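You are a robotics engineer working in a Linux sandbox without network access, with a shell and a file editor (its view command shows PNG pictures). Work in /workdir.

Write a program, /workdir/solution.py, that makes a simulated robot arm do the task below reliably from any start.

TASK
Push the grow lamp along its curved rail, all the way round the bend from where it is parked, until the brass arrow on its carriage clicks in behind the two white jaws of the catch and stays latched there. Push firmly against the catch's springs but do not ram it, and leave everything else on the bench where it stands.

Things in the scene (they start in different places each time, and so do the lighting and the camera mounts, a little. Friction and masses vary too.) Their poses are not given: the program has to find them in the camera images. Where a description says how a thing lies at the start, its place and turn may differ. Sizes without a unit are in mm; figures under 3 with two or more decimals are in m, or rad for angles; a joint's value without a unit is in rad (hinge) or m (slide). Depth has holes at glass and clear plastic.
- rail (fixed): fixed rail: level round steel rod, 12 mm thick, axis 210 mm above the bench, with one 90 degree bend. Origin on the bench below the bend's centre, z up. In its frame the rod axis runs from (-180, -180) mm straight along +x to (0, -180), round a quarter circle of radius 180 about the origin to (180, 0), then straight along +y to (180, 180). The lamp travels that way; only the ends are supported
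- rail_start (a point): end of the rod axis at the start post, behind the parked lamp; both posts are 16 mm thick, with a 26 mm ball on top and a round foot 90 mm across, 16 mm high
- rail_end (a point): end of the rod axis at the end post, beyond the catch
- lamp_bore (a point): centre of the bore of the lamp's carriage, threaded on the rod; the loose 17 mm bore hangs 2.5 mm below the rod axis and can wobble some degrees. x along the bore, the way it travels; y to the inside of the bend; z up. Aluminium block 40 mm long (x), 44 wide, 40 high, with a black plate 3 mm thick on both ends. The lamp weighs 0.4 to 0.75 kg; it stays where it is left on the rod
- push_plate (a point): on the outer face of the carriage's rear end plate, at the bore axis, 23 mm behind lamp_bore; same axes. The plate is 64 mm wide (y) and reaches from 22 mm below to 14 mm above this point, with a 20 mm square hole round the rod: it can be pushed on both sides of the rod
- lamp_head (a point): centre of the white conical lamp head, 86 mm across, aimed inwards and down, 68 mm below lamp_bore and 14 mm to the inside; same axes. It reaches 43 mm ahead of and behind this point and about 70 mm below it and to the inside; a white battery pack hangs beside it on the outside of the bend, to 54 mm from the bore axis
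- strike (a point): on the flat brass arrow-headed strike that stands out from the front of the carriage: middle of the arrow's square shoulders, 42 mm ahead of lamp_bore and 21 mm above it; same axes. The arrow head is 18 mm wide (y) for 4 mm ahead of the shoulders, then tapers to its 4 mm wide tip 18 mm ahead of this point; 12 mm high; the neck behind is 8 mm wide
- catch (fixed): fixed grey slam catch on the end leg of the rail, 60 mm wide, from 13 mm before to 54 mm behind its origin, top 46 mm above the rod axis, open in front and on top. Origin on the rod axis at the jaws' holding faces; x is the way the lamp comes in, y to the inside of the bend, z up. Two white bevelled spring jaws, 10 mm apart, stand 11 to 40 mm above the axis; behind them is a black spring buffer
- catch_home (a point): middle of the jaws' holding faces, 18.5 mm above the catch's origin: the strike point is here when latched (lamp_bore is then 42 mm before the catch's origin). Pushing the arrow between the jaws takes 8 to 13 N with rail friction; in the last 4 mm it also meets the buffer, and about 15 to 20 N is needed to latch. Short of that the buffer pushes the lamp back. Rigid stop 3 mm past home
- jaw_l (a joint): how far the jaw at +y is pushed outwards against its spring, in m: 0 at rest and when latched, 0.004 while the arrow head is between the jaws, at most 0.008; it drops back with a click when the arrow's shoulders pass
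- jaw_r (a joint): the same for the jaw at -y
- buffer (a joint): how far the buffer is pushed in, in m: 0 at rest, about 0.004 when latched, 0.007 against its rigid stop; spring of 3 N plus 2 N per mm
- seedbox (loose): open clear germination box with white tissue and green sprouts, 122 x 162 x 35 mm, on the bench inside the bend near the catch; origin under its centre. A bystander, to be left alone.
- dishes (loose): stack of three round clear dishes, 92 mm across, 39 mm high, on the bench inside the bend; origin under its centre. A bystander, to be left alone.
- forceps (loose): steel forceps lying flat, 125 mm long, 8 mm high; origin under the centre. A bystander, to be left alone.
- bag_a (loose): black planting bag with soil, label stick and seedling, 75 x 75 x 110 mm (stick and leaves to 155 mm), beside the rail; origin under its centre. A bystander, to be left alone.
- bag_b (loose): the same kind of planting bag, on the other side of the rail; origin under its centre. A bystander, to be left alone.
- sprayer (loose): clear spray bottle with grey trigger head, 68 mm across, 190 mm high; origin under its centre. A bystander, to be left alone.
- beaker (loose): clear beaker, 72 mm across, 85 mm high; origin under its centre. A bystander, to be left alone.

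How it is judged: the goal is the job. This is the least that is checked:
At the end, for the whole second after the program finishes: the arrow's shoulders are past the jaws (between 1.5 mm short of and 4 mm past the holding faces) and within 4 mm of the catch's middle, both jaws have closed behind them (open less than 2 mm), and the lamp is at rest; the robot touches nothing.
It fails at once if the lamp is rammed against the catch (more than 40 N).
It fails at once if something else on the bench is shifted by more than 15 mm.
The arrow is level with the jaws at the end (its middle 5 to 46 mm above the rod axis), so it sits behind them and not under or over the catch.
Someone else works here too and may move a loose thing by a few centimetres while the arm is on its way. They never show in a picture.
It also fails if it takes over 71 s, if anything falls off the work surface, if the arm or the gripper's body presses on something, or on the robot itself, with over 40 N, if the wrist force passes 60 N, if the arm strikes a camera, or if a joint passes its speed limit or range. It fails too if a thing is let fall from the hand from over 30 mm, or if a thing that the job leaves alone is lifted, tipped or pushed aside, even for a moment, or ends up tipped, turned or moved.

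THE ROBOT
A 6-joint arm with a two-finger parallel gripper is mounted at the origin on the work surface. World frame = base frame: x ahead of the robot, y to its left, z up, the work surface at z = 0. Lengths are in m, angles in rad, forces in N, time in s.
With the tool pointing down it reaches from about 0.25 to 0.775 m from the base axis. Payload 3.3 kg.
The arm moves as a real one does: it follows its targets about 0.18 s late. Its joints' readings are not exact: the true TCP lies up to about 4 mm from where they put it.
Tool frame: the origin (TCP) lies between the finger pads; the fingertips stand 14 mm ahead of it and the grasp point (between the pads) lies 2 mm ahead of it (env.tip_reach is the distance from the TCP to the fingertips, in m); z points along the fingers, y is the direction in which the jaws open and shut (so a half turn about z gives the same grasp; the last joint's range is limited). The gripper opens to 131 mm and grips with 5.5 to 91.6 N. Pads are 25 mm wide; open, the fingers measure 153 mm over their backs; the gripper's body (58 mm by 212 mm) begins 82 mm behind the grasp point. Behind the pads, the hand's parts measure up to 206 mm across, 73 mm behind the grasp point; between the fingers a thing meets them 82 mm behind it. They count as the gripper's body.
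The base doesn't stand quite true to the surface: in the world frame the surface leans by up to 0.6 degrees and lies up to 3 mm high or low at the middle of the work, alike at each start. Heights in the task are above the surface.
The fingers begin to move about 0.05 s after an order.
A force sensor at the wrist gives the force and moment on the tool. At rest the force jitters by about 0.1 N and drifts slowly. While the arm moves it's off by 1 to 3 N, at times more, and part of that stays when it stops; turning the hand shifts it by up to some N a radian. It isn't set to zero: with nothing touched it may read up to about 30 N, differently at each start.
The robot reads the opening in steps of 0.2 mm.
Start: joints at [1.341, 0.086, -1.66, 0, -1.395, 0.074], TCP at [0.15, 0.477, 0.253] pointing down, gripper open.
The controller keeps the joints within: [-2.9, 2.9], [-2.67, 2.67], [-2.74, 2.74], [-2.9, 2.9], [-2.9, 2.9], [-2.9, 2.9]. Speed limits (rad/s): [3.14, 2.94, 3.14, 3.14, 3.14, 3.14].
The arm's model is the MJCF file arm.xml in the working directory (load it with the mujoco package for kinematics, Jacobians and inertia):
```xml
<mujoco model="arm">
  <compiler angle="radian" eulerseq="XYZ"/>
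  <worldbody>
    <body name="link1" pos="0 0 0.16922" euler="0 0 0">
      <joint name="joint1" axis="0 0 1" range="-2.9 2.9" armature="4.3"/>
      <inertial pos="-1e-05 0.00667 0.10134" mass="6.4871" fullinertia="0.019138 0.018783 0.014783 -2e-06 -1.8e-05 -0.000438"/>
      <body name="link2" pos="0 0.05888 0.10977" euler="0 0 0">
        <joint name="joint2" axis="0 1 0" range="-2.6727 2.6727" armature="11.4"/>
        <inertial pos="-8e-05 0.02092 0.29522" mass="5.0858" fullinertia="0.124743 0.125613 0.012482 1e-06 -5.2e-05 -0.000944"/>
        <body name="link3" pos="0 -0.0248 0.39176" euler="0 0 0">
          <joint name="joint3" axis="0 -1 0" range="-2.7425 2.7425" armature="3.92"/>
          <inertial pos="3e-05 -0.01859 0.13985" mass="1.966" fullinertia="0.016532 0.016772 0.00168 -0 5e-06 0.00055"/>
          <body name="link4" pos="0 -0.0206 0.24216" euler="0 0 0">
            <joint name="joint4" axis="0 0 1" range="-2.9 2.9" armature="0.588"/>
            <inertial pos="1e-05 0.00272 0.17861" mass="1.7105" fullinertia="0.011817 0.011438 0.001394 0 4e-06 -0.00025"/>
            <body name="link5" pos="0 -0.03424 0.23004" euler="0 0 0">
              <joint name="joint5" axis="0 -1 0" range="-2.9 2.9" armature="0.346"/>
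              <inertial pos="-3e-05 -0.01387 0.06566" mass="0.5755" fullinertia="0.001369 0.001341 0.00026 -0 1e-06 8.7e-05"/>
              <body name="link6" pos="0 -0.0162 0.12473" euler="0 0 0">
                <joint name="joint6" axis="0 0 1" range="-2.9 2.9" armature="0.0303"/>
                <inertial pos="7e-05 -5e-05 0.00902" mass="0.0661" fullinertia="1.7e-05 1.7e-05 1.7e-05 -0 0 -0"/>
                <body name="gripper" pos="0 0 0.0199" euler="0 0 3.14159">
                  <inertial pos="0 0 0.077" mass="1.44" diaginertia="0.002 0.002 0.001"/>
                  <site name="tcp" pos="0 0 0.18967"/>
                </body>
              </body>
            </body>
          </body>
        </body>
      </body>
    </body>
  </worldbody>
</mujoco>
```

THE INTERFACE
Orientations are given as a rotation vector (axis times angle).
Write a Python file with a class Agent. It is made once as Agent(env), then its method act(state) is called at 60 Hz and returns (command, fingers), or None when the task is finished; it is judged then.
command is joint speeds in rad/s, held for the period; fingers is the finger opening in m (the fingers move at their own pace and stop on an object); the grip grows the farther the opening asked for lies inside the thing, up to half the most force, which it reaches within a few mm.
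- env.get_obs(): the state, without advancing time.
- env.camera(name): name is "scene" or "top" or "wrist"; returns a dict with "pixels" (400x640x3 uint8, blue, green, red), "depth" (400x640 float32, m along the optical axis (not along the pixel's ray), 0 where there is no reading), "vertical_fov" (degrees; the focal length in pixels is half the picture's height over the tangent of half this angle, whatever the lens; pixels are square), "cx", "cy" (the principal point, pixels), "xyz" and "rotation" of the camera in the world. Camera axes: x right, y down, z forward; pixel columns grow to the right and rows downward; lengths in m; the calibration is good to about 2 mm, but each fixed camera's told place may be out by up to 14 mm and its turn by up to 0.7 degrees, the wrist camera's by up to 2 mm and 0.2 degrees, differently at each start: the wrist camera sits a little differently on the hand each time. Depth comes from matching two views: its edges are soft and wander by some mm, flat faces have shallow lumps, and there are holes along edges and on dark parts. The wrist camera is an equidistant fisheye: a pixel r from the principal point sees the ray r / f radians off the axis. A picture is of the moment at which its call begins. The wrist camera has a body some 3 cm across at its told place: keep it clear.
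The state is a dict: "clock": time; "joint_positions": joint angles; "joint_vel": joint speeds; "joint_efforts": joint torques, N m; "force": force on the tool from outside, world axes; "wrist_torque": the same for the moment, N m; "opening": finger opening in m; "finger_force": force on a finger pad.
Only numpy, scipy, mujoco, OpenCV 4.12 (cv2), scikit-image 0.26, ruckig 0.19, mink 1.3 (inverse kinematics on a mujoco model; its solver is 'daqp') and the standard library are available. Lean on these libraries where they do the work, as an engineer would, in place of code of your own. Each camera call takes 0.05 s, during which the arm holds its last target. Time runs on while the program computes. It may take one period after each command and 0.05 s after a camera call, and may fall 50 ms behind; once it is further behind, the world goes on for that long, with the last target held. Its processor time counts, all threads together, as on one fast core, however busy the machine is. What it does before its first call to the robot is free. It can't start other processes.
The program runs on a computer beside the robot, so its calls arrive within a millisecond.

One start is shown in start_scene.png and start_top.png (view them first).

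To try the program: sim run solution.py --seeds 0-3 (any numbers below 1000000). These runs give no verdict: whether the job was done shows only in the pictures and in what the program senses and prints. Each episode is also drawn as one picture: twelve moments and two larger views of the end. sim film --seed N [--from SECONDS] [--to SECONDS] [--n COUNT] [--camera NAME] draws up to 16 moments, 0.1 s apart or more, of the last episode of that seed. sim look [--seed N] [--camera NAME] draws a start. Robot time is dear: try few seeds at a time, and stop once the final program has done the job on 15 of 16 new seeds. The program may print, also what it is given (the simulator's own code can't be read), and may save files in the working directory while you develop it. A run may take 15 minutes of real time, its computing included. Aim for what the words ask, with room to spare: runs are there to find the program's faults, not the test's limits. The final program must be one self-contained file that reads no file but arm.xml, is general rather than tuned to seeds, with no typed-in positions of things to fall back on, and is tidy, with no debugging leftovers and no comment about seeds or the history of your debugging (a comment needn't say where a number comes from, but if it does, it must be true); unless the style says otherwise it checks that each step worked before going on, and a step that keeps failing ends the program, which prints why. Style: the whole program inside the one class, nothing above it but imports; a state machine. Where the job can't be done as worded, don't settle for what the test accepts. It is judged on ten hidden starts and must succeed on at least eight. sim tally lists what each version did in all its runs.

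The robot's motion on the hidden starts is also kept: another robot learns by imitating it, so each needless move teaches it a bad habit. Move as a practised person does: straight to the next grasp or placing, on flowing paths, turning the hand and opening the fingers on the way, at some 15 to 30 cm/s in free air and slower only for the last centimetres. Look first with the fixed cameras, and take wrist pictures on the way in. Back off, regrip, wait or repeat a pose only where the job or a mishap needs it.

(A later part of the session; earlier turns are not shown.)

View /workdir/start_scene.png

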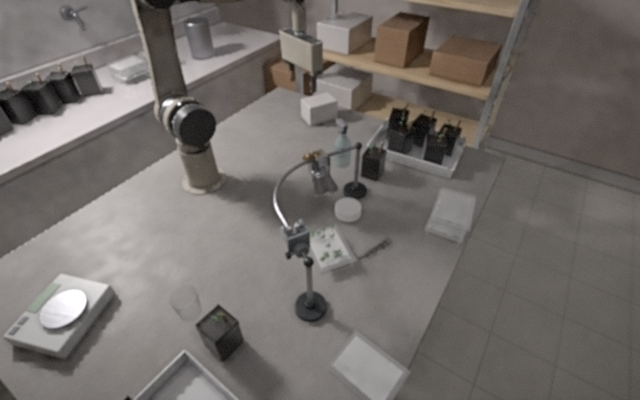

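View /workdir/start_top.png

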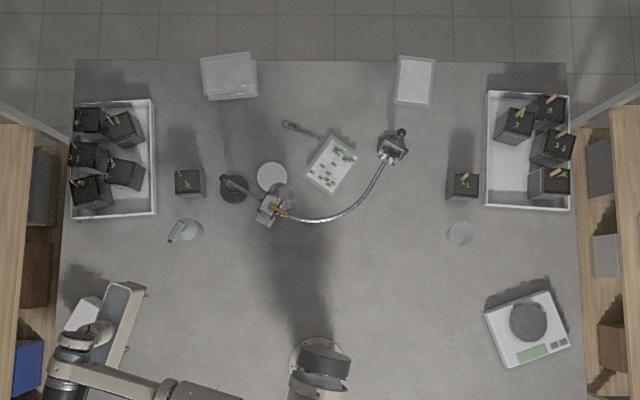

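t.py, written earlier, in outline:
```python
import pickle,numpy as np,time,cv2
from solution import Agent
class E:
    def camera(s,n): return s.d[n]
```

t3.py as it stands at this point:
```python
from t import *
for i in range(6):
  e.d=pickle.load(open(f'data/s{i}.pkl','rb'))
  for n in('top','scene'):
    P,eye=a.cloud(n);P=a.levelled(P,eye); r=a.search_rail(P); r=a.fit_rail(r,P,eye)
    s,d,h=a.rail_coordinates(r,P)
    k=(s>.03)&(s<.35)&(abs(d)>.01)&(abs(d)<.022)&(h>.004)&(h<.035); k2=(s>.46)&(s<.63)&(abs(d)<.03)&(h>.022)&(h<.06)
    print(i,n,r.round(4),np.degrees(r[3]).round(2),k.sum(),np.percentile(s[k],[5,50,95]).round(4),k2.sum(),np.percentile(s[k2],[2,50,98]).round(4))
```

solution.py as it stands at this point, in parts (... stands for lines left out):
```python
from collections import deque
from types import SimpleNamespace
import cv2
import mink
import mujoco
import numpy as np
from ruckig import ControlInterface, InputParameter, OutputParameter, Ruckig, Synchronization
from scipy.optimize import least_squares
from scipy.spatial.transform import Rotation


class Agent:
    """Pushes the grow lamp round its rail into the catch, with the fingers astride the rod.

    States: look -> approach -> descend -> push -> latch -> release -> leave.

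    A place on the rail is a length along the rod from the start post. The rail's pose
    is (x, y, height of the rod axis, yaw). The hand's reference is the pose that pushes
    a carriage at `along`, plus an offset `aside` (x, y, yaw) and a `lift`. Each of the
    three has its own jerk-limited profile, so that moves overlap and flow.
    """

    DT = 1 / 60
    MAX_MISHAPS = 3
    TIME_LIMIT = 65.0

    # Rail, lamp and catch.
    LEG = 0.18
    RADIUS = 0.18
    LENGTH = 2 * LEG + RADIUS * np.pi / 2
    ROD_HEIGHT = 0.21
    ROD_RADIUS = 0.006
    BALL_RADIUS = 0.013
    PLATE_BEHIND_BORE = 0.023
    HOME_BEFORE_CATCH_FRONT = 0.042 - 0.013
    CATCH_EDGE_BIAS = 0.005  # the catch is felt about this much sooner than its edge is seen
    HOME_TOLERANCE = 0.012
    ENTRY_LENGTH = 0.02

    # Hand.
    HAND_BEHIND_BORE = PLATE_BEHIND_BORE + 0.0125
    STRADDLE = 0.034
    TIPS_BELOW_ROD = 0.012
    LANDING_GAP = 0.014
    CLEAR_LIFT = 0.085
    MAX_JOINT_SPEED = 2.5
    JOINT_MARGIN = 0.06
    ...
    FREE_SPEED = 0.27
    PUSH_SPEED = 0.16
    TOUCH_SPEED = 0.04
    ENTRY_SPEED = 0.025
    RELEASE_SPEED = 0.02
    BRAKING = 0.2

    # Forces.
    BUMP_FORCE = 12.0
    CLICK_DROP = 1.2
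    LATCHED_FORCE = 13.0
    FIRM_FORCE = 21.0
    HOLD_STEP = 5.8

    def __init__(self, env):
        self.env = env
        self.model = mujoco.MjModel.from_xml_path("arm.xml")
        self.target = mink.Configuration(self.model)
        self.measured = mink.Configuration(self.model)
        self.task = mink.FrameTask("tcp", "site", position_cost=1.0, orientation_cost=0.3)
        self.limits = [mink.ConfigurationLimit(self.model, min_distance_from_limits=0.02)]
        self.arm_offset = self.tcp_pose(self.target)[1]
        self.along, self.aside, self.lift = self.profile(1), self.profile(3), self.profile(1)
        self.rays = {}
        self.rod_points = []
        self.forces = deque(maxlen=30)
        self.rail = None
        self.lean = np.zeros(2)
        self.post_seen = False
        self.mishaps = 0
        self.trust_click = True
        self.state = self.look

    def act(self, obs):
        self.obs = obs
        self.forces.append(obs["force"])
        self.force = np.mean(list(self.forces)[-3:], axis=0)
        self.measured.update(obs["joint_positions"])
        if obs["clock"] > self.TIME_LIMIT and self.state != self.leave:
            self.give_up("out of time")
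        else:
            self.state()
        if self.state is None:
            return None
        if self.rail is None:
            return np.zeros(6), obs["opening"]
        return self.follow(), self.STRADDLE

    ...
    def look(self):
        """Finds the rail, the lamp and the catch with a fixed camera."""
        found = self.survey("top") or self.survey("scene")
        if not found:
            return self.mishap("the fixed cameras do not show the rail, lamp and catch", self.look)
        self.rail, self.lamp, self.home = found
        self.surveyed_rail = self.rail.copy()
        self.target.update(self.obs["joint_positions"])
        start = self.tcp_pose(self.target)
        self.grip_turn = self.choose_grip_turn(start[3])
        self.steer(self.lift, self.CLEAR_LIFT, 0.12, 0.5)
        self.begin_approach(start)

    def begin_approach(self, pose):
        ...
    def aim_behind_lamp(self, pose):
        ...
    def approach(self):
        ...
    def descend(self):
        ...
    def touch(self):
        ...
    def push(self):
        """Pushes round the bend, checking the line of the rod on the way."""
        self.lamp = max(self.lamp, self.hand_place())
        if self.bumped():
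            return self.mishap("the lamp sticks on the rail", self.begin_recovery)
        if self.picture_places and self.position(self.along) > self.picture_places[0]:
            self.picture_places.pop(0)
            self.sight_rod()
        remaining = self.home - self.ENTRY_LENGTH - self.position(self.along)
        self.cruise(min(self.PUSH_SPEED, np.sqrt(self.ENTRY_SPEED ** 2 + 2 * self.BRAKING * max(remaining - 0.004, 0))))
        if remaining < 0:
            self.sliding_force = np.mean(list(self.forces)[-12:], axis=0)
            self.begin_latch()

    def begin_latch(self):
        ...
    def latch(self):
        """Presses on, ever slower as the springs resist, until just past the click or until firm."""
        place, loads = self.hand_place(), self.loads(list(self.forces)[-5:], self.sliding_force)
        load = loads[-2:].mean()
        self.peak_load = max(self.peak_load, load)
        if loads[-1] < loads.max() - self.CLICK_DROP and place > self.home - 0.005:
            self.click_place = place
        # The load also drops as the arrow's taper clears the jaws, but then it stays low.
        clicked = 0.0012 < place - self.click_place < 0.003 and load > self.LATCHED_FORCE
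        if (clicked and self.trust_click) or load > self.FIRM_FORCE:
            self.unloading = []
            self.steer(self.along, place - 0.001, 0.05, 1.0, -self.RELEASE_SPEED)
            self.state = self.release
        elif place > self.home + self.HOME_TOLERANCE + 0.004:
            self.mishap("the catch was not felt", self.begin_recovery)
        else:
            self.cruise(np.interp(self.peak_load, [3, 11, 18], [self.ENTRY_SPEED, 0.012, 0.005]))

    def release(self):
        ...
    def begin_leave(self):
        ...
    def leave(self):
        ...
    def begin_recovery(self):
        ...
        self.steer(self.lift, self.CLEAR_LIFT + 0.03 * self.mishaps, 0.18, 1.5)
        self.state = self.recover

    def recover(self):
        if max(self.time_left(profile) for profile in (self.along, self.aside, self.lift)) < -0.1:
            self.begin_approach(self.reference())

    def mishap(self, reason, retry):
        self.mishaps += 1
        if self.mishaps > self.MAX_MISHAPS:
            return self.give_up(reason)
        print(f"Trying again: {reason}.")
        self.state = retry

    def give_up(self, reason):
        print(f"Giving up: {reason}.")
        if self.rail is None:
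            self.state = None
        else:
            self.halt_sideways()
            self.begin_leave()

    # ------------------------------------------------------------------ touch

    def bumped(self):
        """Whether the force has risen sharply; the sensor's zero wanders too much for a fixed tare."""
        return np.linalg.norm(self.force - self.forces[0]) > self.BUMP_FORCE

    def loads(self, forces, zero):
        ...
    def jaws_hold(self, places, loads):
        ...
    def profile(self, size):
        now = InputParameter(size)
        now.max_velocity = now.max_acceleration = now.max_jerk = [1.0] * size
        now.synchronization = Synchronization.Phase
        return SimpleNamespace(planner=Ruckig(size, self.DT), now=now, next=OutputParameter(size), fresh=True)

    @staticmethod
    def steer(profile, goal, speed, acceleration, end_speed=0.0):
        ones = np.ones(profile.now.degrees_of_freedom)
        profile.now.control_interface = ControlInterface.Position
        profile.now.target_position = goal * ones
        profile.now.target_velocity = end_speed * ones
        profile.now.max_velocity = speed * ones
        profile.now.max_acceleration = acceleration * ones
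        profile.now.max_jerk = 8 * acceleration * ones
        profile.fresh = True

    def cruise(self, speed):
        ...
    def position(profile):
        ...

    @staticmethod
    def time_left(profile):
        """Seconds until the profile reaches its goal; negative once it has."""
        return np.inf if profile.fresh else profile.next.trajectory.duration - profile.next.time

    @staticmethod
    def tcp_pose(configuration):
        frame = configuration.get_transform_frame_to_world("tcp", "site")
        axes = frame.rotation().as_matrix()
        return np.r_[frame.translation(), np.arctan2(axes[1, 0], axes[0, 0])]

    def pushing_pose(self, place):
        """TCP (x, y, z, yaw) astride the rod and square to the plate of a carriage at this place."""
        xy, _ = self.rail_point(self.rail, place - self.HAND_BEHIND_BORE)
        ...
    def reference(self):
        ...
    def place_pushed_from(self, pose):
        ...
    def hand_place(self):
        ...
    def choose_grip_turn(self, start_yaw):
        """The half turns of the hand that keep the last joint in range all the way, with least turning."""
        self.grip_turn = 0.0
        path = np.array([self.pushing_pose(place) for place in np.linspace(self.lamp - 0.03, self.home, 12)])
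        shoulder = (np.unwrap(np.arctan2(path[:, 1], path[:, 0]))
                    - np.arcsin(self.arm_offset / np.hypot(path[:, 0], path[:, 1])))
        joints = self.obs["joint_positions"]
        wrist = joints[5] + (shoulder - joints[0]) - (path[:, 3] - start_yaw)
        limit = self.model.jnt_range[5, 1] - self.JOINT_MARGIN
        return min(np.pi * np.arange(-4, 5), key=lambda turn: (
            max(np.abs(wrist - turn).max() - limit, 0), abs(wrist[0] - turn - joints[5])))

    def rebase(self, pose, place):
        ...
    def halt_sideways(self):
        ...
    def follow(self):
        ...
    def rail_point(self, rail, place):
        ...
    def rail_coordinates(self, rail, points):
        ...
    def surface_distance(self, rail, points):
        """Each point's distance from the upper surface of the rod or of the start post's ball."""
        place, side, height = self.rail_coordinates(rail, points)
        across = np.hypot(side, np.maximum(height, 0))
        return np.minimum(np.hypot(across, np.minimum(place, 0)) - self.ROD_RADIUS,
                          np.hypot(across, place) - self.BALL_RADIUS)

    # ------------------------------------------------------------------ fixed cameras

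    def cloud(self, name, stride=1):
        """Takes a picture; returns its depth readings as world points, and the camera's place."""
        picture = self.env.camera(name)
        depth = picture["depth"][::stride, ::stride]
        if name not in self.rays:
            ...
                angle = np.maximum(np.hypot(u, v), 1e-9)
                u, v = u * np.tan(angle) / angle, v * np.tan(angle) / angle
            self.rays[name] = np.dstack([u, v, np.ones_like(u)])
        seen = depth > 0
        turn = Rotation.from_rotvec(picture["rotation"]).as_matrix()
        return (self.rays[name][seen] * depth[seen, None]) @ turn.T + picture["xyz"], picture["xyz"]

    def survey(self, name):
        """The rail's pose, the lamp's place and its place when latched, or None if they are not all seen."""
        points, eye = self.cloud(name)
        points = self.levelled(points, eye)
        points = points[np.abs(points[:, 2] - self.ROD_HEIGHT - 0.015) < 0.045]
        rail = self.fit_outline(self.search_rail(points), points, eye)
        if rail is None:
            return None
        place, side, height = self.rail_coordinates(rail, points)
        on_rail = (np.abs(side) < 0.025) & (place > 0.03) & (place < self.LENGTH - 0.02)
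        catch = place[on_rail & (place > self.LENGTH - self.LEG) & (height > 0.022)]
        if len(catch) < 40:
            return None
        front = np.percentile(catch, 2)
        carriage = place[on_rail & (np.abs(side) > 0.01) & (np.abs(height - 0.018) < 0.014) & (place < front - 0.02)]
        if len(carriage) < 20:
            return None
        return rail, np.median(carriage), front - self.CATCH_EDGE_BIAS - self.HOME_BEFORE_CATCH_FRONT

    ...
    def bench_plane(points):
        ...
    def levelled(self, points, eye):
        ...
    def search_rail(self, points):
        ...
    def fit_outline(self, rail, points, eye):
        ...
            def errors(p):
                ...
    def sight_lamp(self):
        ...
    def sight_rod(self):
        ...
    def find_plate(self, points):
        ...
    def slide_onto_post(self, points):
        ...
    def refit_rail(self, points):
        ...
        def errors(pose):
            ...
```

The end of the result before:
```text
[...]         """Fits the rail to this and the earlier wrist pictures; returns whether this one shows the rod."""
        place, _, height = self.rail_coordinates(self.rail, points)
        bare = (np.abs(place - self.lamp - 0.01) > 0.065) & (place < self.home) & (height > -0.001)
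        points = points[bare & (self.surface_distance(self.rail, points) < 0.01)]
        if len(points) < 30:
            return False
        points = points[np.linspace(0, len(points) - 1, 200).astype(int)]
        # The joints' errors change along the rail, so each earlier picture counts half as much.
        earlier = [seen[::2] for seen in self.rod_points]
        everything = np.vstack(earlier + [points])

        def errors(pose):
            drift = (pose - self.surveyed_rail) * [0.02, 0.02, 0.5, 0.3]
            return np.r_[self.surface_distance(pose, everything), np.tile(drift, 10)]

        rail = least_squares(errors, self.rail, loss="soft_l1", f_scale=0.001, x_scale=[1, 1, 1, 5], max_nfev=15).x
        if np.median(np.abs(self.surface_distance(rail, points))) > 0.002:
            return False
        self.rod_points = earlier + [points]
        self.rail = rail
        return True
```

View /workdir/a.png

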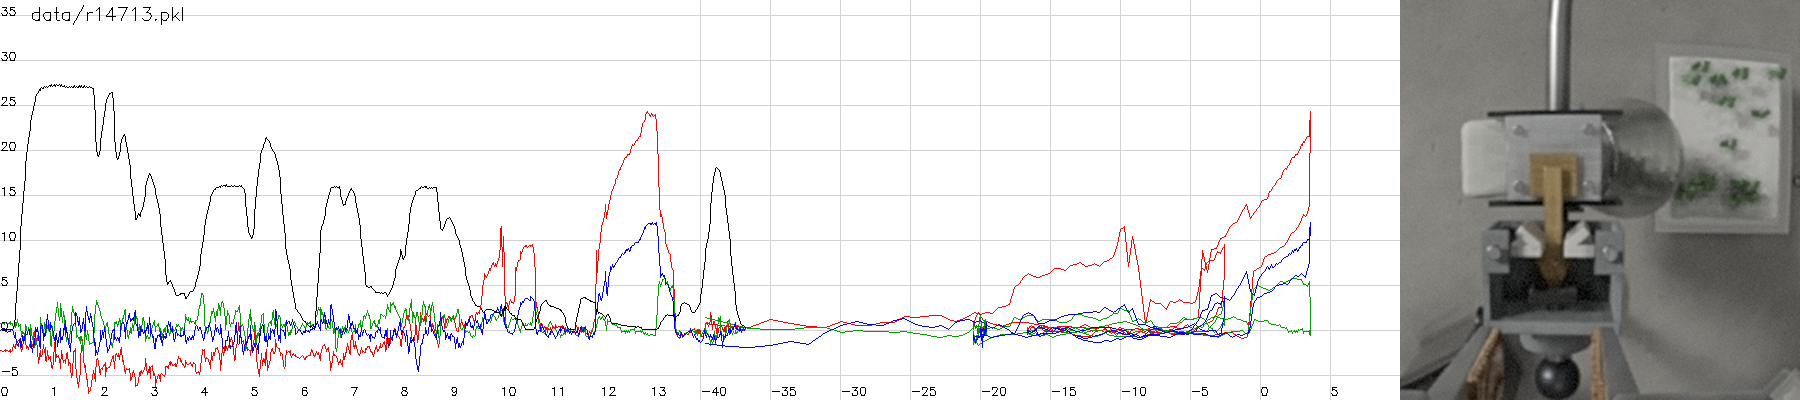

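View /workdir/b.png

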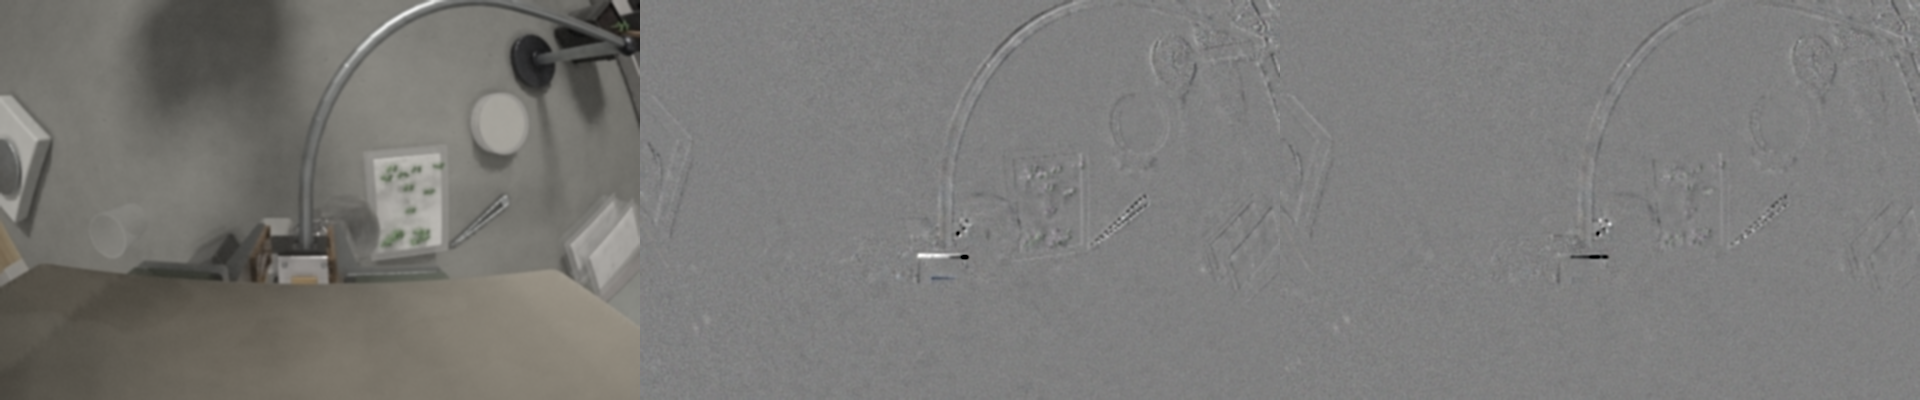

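```bash
cd /workdir; python3 - <<'E'
s=open('solution.py').read()
def rep(a,b):
    global s
    assert s.count(a)==1,a
    s=s.replace(a,b)
rep('''    States: look -> approach -> descend -> push -> latch -> release -> leave.
''','''    States: look -> approach -> descend -> touch -> push -> latch -> release -> leave.
    A mishap leads through recover back to approach, or from release back to latch.
''')
rep('''    HOME_TOLERANCE = 0.012
    ENTRY_LENGTH = 0.02
''','''    HOME_TOLERANCE = 0.012
    ENTRY_LENGTH = 0.02  # the last stretch before home, where the arrow meets the jaws
''')
rep("    # Rail, lamp and catch.\n","    # Rail, lamp and catch; home is the lamp's place when latched.\n")
rep("    # Speeds.\n","    # Speeds, and the deceleration ahead of the catch.\n")
rep('''    BUMP_FORCE = 12.0
    CLICK_DROP = 1.2
    LATCHED_FORCE = 13.0
    FIRM_FORCE = 21.0
    HOLD_STEP = 5.8
''','''    BUMP_FORCE = 12.0  # an unexpected contact
    CLICK_DROP = 1.2  # the dip as the jaws snap shut
    LATCHED_FORCE = 13.0  # the buffer just past home
    FIRM_FORCE = 21.0  # enough to latch when no click is felt
    HOLD_STEP = 5.8  # the least load that the jaws take over
''')
rep('''        self.rays = {}
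        self.rod_points = []
        self.forces = deque(maxlen=30)
        self.rail = None
        self.lean = np.zeros(2)
        self.post_seen = False
        self.mishaps = 0
        self.trust_click = True
''','''        self.grip_turn = 0.0

        self.rays = {}
        self.rail = self.surveyed_rail = self.lamp = self.home = None
        self.lean = np.zeros(2)
        self.rod_points = []
        self.post_seen = self.plate_seen = False
        self.picture_distances, self.picture_places = [], []

        self.obs = self.sliding_force = self.click_place = self.peak_load = None
        self.forces = deque(maxlen=20)
        self.unloading = []
        self.trust_click = True

        self.mishaps = 0
''')
rep('''        self.force = np.mean(list(self.forces)[-3:], axis=0)
''','')
rep('''        return np.linalg.norm(self.force - self.forces[0]) > self.BUMP_FORCE
''','''        forces = np.array(self.forces)
        return np.linalg.norm(forces[-3:].mean(0) - forces[:3].mean(0)) > self.BUMP_FORCE
''')
rep('''        self.grip_turn = 0.0
        path''','''        path''')
rep('''        self.cruise(min(self.PUSH_SPEED, np.sqrt(self.ENTRY_SPEED ** 2 + 2 * self.BRAKING * max(remaining - 0.004, 0))))
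''','''        braking_speed = np.sqrt(self.ENTRY_SPEED ** 2 + 2 * self.BRAKING * max(remaining - 0.004, 0))
        self.cruise(min(self.PUSH_SPEED, braking_speed))
''')
rep('''        if loads[-1] < loads.max() - self.CLICK_DROP and place > self.home - 0.005:
            self.click_place = place
        # The load also drops as the arrow's taper clears the jaws, but then it stays low.
''','''        # The load also drops as the arrow's taper clears the jaws, but earlier, and then it stays low.
        if loads[-1] < loads.max() - self.CLICK_DROP and place > self.home - 0.005:
            self.click_place = place
''')
rep("    # ------------------------------------------------------------------ touch","    # ------------------------------------------------------------------ force sensing")
rep("    def mishap(self, reason, retry):\n",'    def mishap(self, reason, retry):\n        """Goes on with `retry`, unless too much has gone wrong already."""\n')
rep("    def give_up(self, reason):\n",'    def give_up(self, reason):\n        """Says why, and takes the hand clear if it has moved."""\n')
rep("    def steer(profile, goal, speed, acceleration, end_speed=0.0):\n",'    def steer(profile, goal, speed, acceleration, end_speed=0.0):\n        """Sets a profile\'s goal and limits; it carries on from its present motion."""\n')
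rep("    def tcp_pose(configuration):\n",'    def tcp_pose(configuration):\n        """TCP (x, y, z, yaw) of an arm configuration."""\n')
open('solution.py','w').write(s)
E
python3 - <<'E'
from t import *
for i in range(6):
    e.d=pickle.load(open(f'data/s{i}.pkl','rb')); print([ (np.round(r[0],3),round(r[1],3),round(r[2],3)) if r else None for r in (a.survey('top'),a.survey('scene'))])
E
sim run solution.py --seeds 100-107
```

```text
[(array([ 0.58 ,  0.014,  0.21 , -2.001]), np.float64(0.144), np.float64(0.504)), (array([ 0.584,  0.003,  0.21 , -1.99 ]), np.float64(0.145), np.float64(0.499))]
[(array([ 0.555,  0.04 ,  0.21 , -2.751]), np.float64(0.144), np.float64(0.531)), (array([ 0.543,  0.032,  0.21 , -2.715]), np.float64(0.133), np.float64(0.516))]
[(array([ 0.567,  0.046,  0.21 , -2.292]), np.float64(0.155), np.float64(0.506)), (array([ 0.552,  0.049,  0.21 , -2.26 ]), np.float64(0.146), np.float64(0.493))]
[(array([ 0.589, -0.028,  0.21 , -2.693]), np.float64(0.129), np.float64(0.522)), (array([ 0.575, -0.028,  0.21 , -2.659]), np.float64(0.121), np.float64(0.506))]
[(array([ 0.665, -0.065,  0.21 , -2.551]), np.float64(0.116), np.float64(0.507)), (array([ 0.665, -0.065,  0.21 , -2.499]), np.float64(0.109), np.float64(0.493))]
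[(array([ 0.592,  0.111,  0.21 , -2.7  ]), np.float64(0.161), np.float64(0.502)), (array([ 0.583,  0.108,  0.21 , -2.665]), np.float64(0.153), np.float64(0.49))]
seed 100: ran (11.2 s)
  peaks (forces smoothed over 0.04 s; joint_speed as a share of its limit): {'wrist_N': 17.68, 'joint_speed': 0.4}
  printed:
    The lamp is latched.
seed 101: ran (10.92 s)
  peaks (forces smoothed over 0.04 s; joint_speed as a share of its limit): {'wrist_N': 17.57, 'joint_speed': 0.4}
  printed:
    The lamp is latched.
seed 102: ran (10.4 s, 0.05 s of it while the program computed)
  peaks (forces smoothed over 0.04 s; joint_speed as a share of its limit): {'wrist_N': 18.39, 'joint_speed': 0.41}
  printed:
    The lamp is latched.
seed 103: ran (11.67 s)
  peaks (forces smoothed over 0.04 s; joint_speed as a share of its limit): {'wrist_N': 28.46, 'joint_speed': 0.4}
  printed:
    The lamp is latched.
seed 104: ran (11.03 s)
  peaks (forces smoothed over 0.04 s; joint_speed as a share of its limit): {'wrist_N': 17.39, 'joint_speed': 0.4}
  printed:
    The lamp is latched.
seed 105: ran (10.58 s)
  peaks (forces smoothed over 0.04 s; joint_speed as a share of its limit): {'wrist_N': 19.22, 'joint_speed': 0.4}
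  printed:
    The lamp is latched.
seed 106: ran (11.07 s)
  peaks (forces smoothed over 0.04 s; joint_speed as a share of its limit): {'wrist_N': 19.33, 'joint_speed': 0.39}
  printed:
    The lamp is latched.
seed 107: ran (10.73 s, 0.05 s of it while the program computed)
  peaks (forces smoothed over 0.04 s; joint_speed as a share of its limit): {'wrist_N': 19.24, 'joint_speed': 0.41}
  printed:
    The lamp is latched.
seed 100 drawn, picture: /workdir/pics/film_32_100.png
seed 101 drawn, picture: /workdir/pics/film_32_101.png
seed 102 drawn, picture: /workdir/pics/film_32_102.png
seed 103 drawn, picture: /workdir/pics/film_32_103.png
seed 104 drawn, picture: /workdir/pics/film_32_104.png
seed 105 drawn, picture: /workdir/pics/film_32_105.png
seed 106 drawn, picture: /workdir/pics/film_32_106.png
seed 107 drawn, picture: /workdir/pics/film_32_107.png
8 run
```

```bash
cd /workdir; python3 - <<'E'
s=open('solution.py').read()
def rep(a,b):
    global s
    assert s.count(a)==1,a
    s=s.replace(a,b)
rep('self.survey("top") or self.survey("scene")','self.survey()')
rep("with a fixed camera.","with the top camera.")
rep("the fixed cameras do not show","the top camera does not show")
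rep("def survey(self, name):","def survey(self):")
rep("points, eye = self.cloud(name)",'points, eye = self.cloud("top")')
rep("-- fixed cameras","-- depth pictures and the survey from above")
open('solution.py','w').write(s)
E
cat > ends.py <<'E'
import sys,cv2,numpy as np
ims=[]
for f in sys.argv[1:]:
    im=cv2.imread(f)[675:,600:]; c=cv2.resize(im[110:310,170:470],None,fx=1.65,fy=1.65,interpolation=cv2.INTER_CUBIC); cv2.putText(c,f[-7:-4],(5,20),0,.6,(0,255,255)); ims.append(c)
cv2.imwrite('a.png',np.vstack([np.hstack(ims[i:i+4]) for i in range(0,len(ims),4)]))
E
python3 ends.py pics/film_32_*.png
```

View /workdir/a.png

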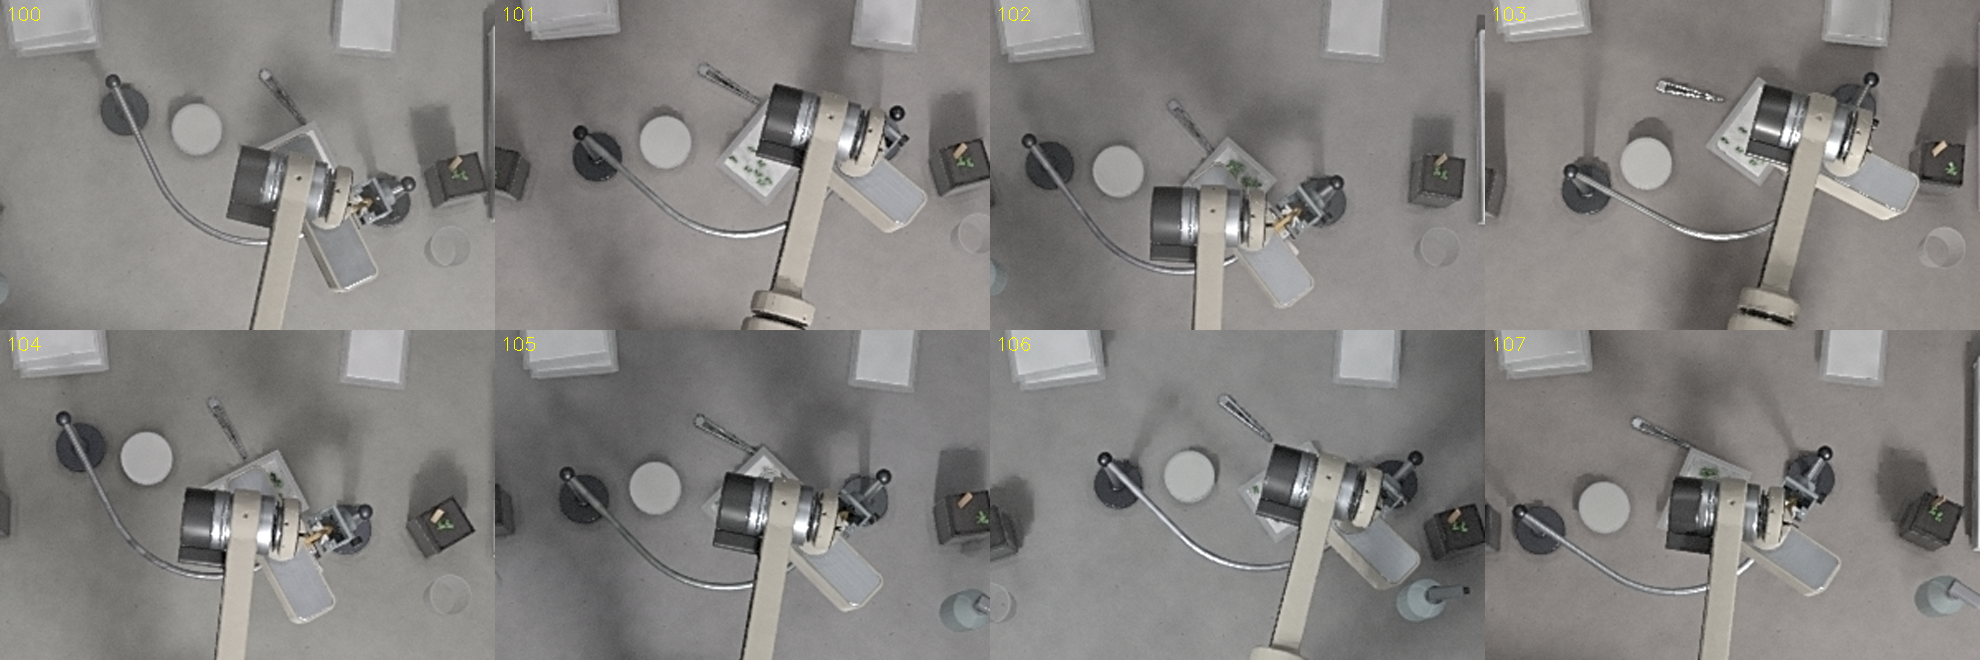

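```bash
cd /workdir; sim run solution.py --seeds 200-207 | grep -v drawn
```

```text
seed 200: ran (11.23 s, 0.05 s of it while the program computed)
  peaks (forces smoothed over 0.04 s; joint_speed as a share of its limit): {'wrist_N': 19.71, 'joint_speed': 0.41}
  printed:
    The lamp is latched.
seed 201: ran (10.72 s)
  peaks (forces smoothed over 0.04 s; joint_speed as a share of its limit): {'wrist_N': 19.33, 'joint_speed': 0.4}
  printed:
    The lamp is latched.
seed 202: ran (10.67 s, 0.05 s of it while the program computed)
  peaks (forces smoothed over 0.04 s; joint_speed as a share of its limit): {'wrist_N': 18.46, 'joint_speed': 0.39}
  printed:
    The lamp is latched.
seed 203: ran (10.97 s, 0.05 s of it while the program computed)
  peaks (forces smoothed over 0.04 s; joint_speed as a share of its limit): {'wrist_N': 18.04, 'joint_speed': 0.4}
  printed:
    The lamp is latched.
seed 204: ran (10.7 s)
  peaks (forces smoothed over 0.04 s; joint_speed as a share of its limit): {'wrist_N': 18.54, 'joint_speed': 0.39}
  printed:
    The lamp is latched.
seed 205: ran (10.68 s)
  peaks (forces smoothed over 0.04 s; joint_speed as a share of its limit): {'wrist_N': 16.97, 'joint_speed': 0.41}
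  printed:
    The lamp is latched.
seed 206: ran (10.8 s)
  peaks (forces smoothed over 0.04 s; joint_speed as a share of its limit): {'wrist_N': 19.05, 'joint_speed': 0.39}
  printed:
    The lamp is latched.
seed 207: ran (10.87 s)
  peaks (forces smoothed over 0.04 s; joint_speed as a share of its limit): {'wrist_N': 17.52, 'joint_speed': 0.39}
  printed:
    The lamp is latched.
8 run
```

```bash
cd /workdir; sim run solution.py --seeds 208-215 | grep -v drawn; sim tally; python3 ends.py $(ls pics/film_*_2[01]?.png | sort -t_ -k3); ls pics | tail -3
```

View /workdir/a.png

```text
seed 208: ran (11.07 s)
  peaks (forces smoothed over 0.04 s; joint_speed as a share of its limit): {'wrist_N': 18.21, 'joint_speed': 0.39}
  printed:
    The lamp is latched.
seed 209: ran (11.12 s, 0.06 s of it while the program computed)
  peaks (forces smoothed over 0.04 s; joint_speed as a share of its limit): {'wrist_N': 18.42, 'joint_speed': 0.4}
  printed:
    The lamp is latched.
seed 210: ran (10.77 s, 0.06 s of it while the program computed)
  peaks (forces smoothed over 0.04 s; joint_speed as a share of its limit): {'wrist_N': 18.17, 'joint_speed': 0.39}
  printed:
    The lamp is latched.
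seed 211: ran (11.25 s, 0.05 s of it while the program computed)
  peaks (forces smoothed over 0.04 s; joint_speed as a share of its limit): {'wrist_N': 16.99, 'joint_speed': 0.39}
  printed:
    The lamp is latched.
seed 212: ran (10.85 s)
  peaks (forces smoothed over 0.04 s; joint_speed as a share of its limit): {'wrist_N': 18.94, 'joint_speed': 0.42}
  printed:
    The lamp is latched.
seed 213: ran (11.03 s)
  peaks (forces smoothed over 0.04 s; joint_speed as a share of its limit): {'wrist_N': 18.34, 'joint_speed': 0.39}
  printed:
    The lamp is latched.
seed 214: ran (10.72 s)
  peaks (forces smoothed over 0.04 s; joint_speed as a share of its limit): {'wrist_N': 17.92, 'joint_speed': 0.49}
  printed:
    The lamp is latched.
seed 215: ran (10.87 s)
  peaks (forces smoothed over 0.04 s; joint_speed as a share of its limit): {'wrist_N': 19.84, 'joint_speed': 0.39}
  printed:
    The lamp is latched.
8 run
version 1, cap.py: 6 runs, on seeds 0-5; peak wrist force 0 N, highest fall 0 mm, largest shift of a thing to be left alone 0 mm
version 2, dev0.py: 3 runs, on seeds 0-2; peak wrist force 2 N, highest fall 0 mm, largest shift of a thing to be left alone 0 mm
version 3, dev.py: 2 runs, on seeds 0-1; peak wrist force 33 N, highest fall 0 mm, largest shift of a thing to be left alone 0 mm
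version 4, dev.py: 4 runs, on seeds 2-5; peak wrist force 26 N, highest fall 0 mm, largest shift of a thing to be left alone 0 mm
version 5, dev.py: 7 runs, on seeds 1,4,6-10; peak wrist force 21 N, highest fall 0 mm, largest shift of a thing to be left alone 0 mm
version 6, fault.py: 2 runs, on seeds 7; peak wrist force 27 N, highest fall 0 mm, largest shift of a thing to be left alone 0 mm
version 7, solution.py: 8 runs, on seeds 100-107; peak wrist force 28 N, highest fall 0 mm, largest shift of a thing to be left alone 0 mm
version 8, solution.py as it stands: 16 runs, on seeds 200-215; peak wrist force 20 N, highest fall 0 mm, largest shift of a thing to be left alone 0 mm
film_9_0.png
film_9_1.png
film_9_2.png
```

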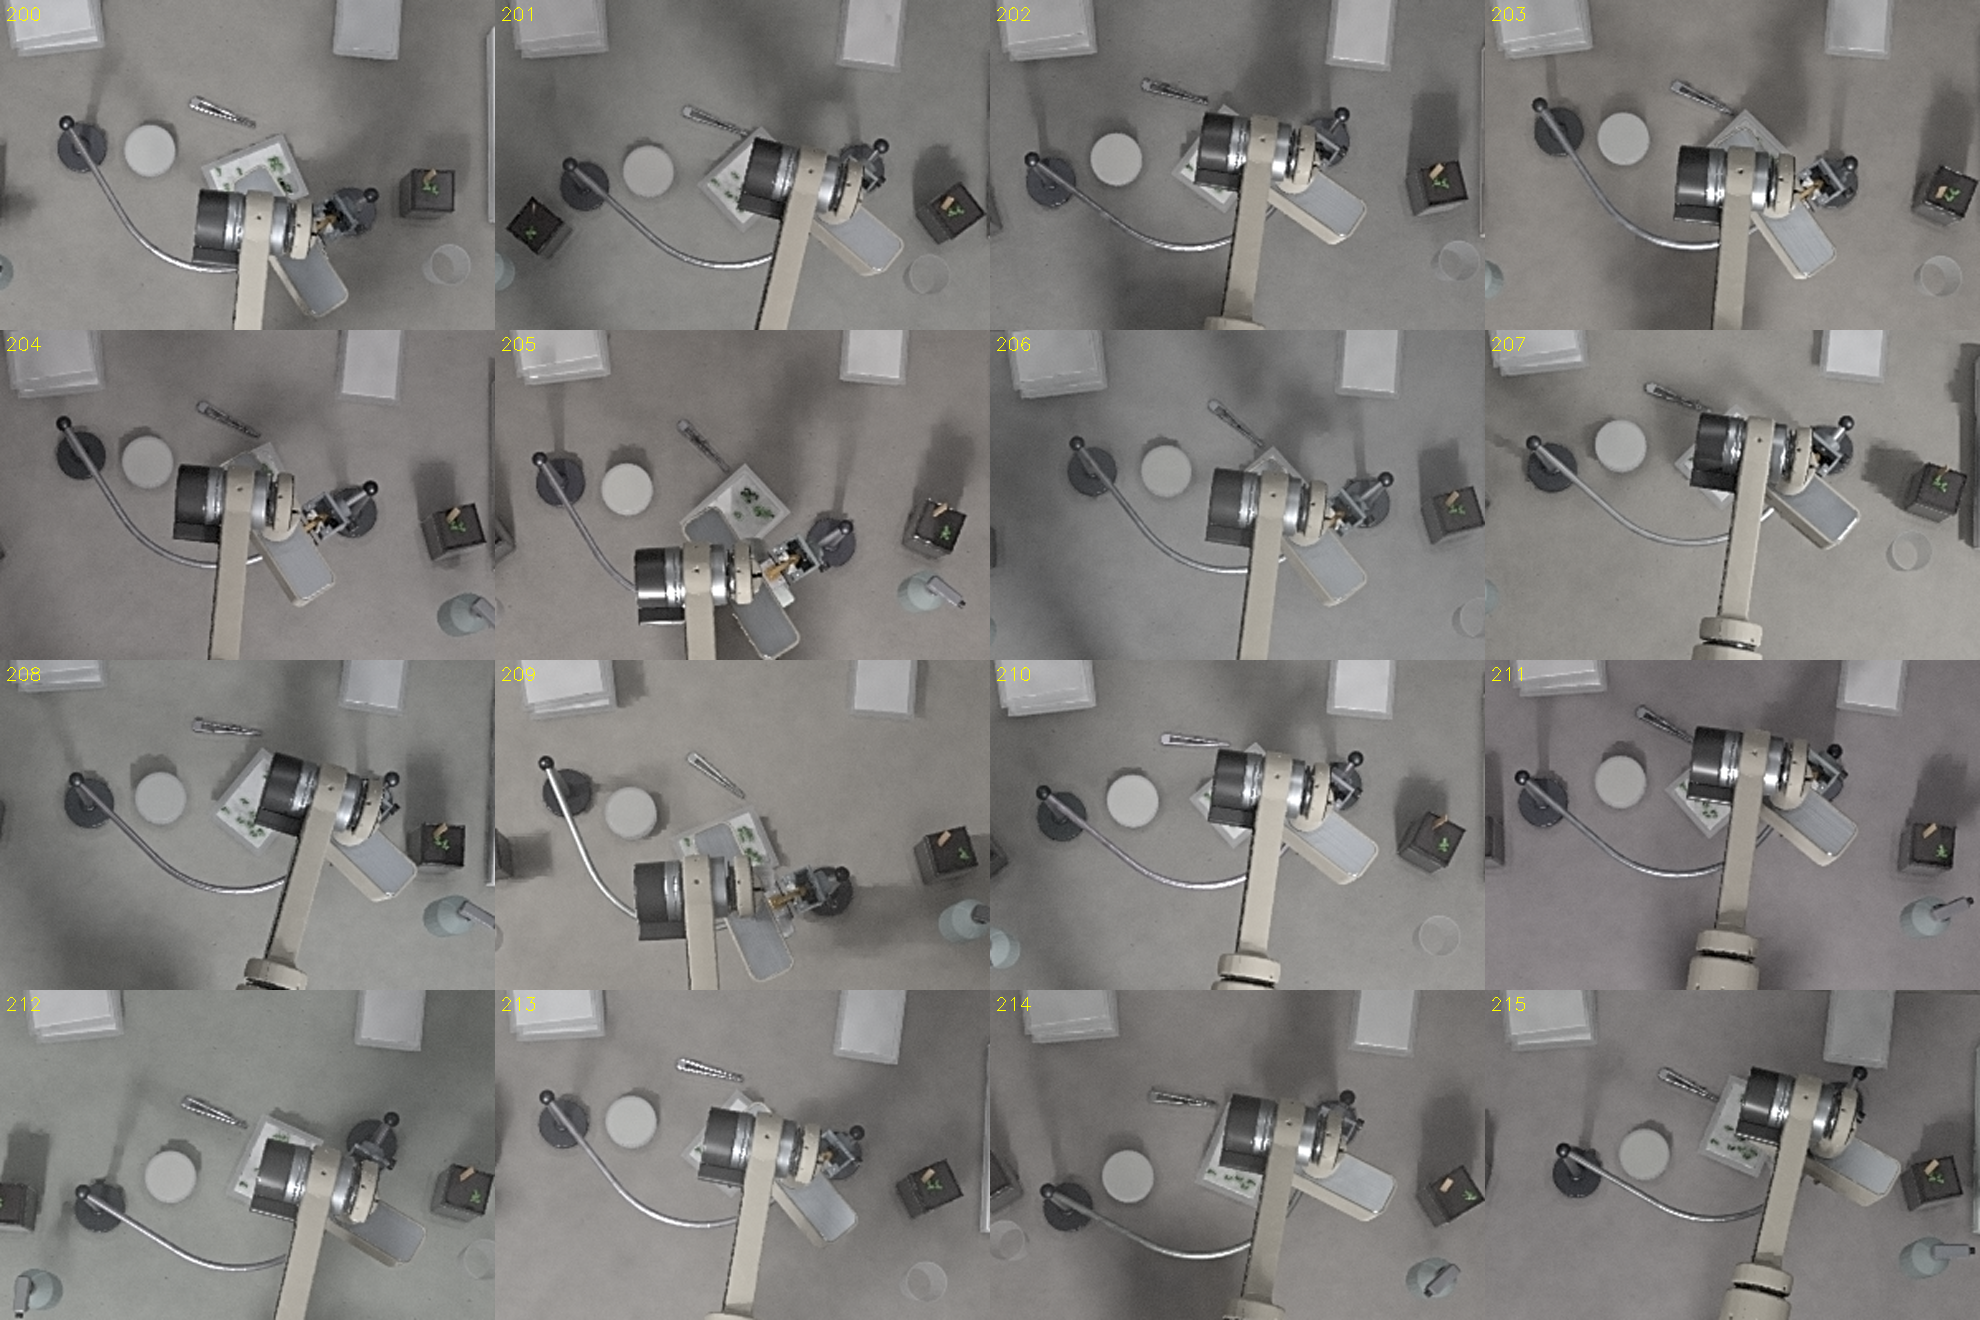

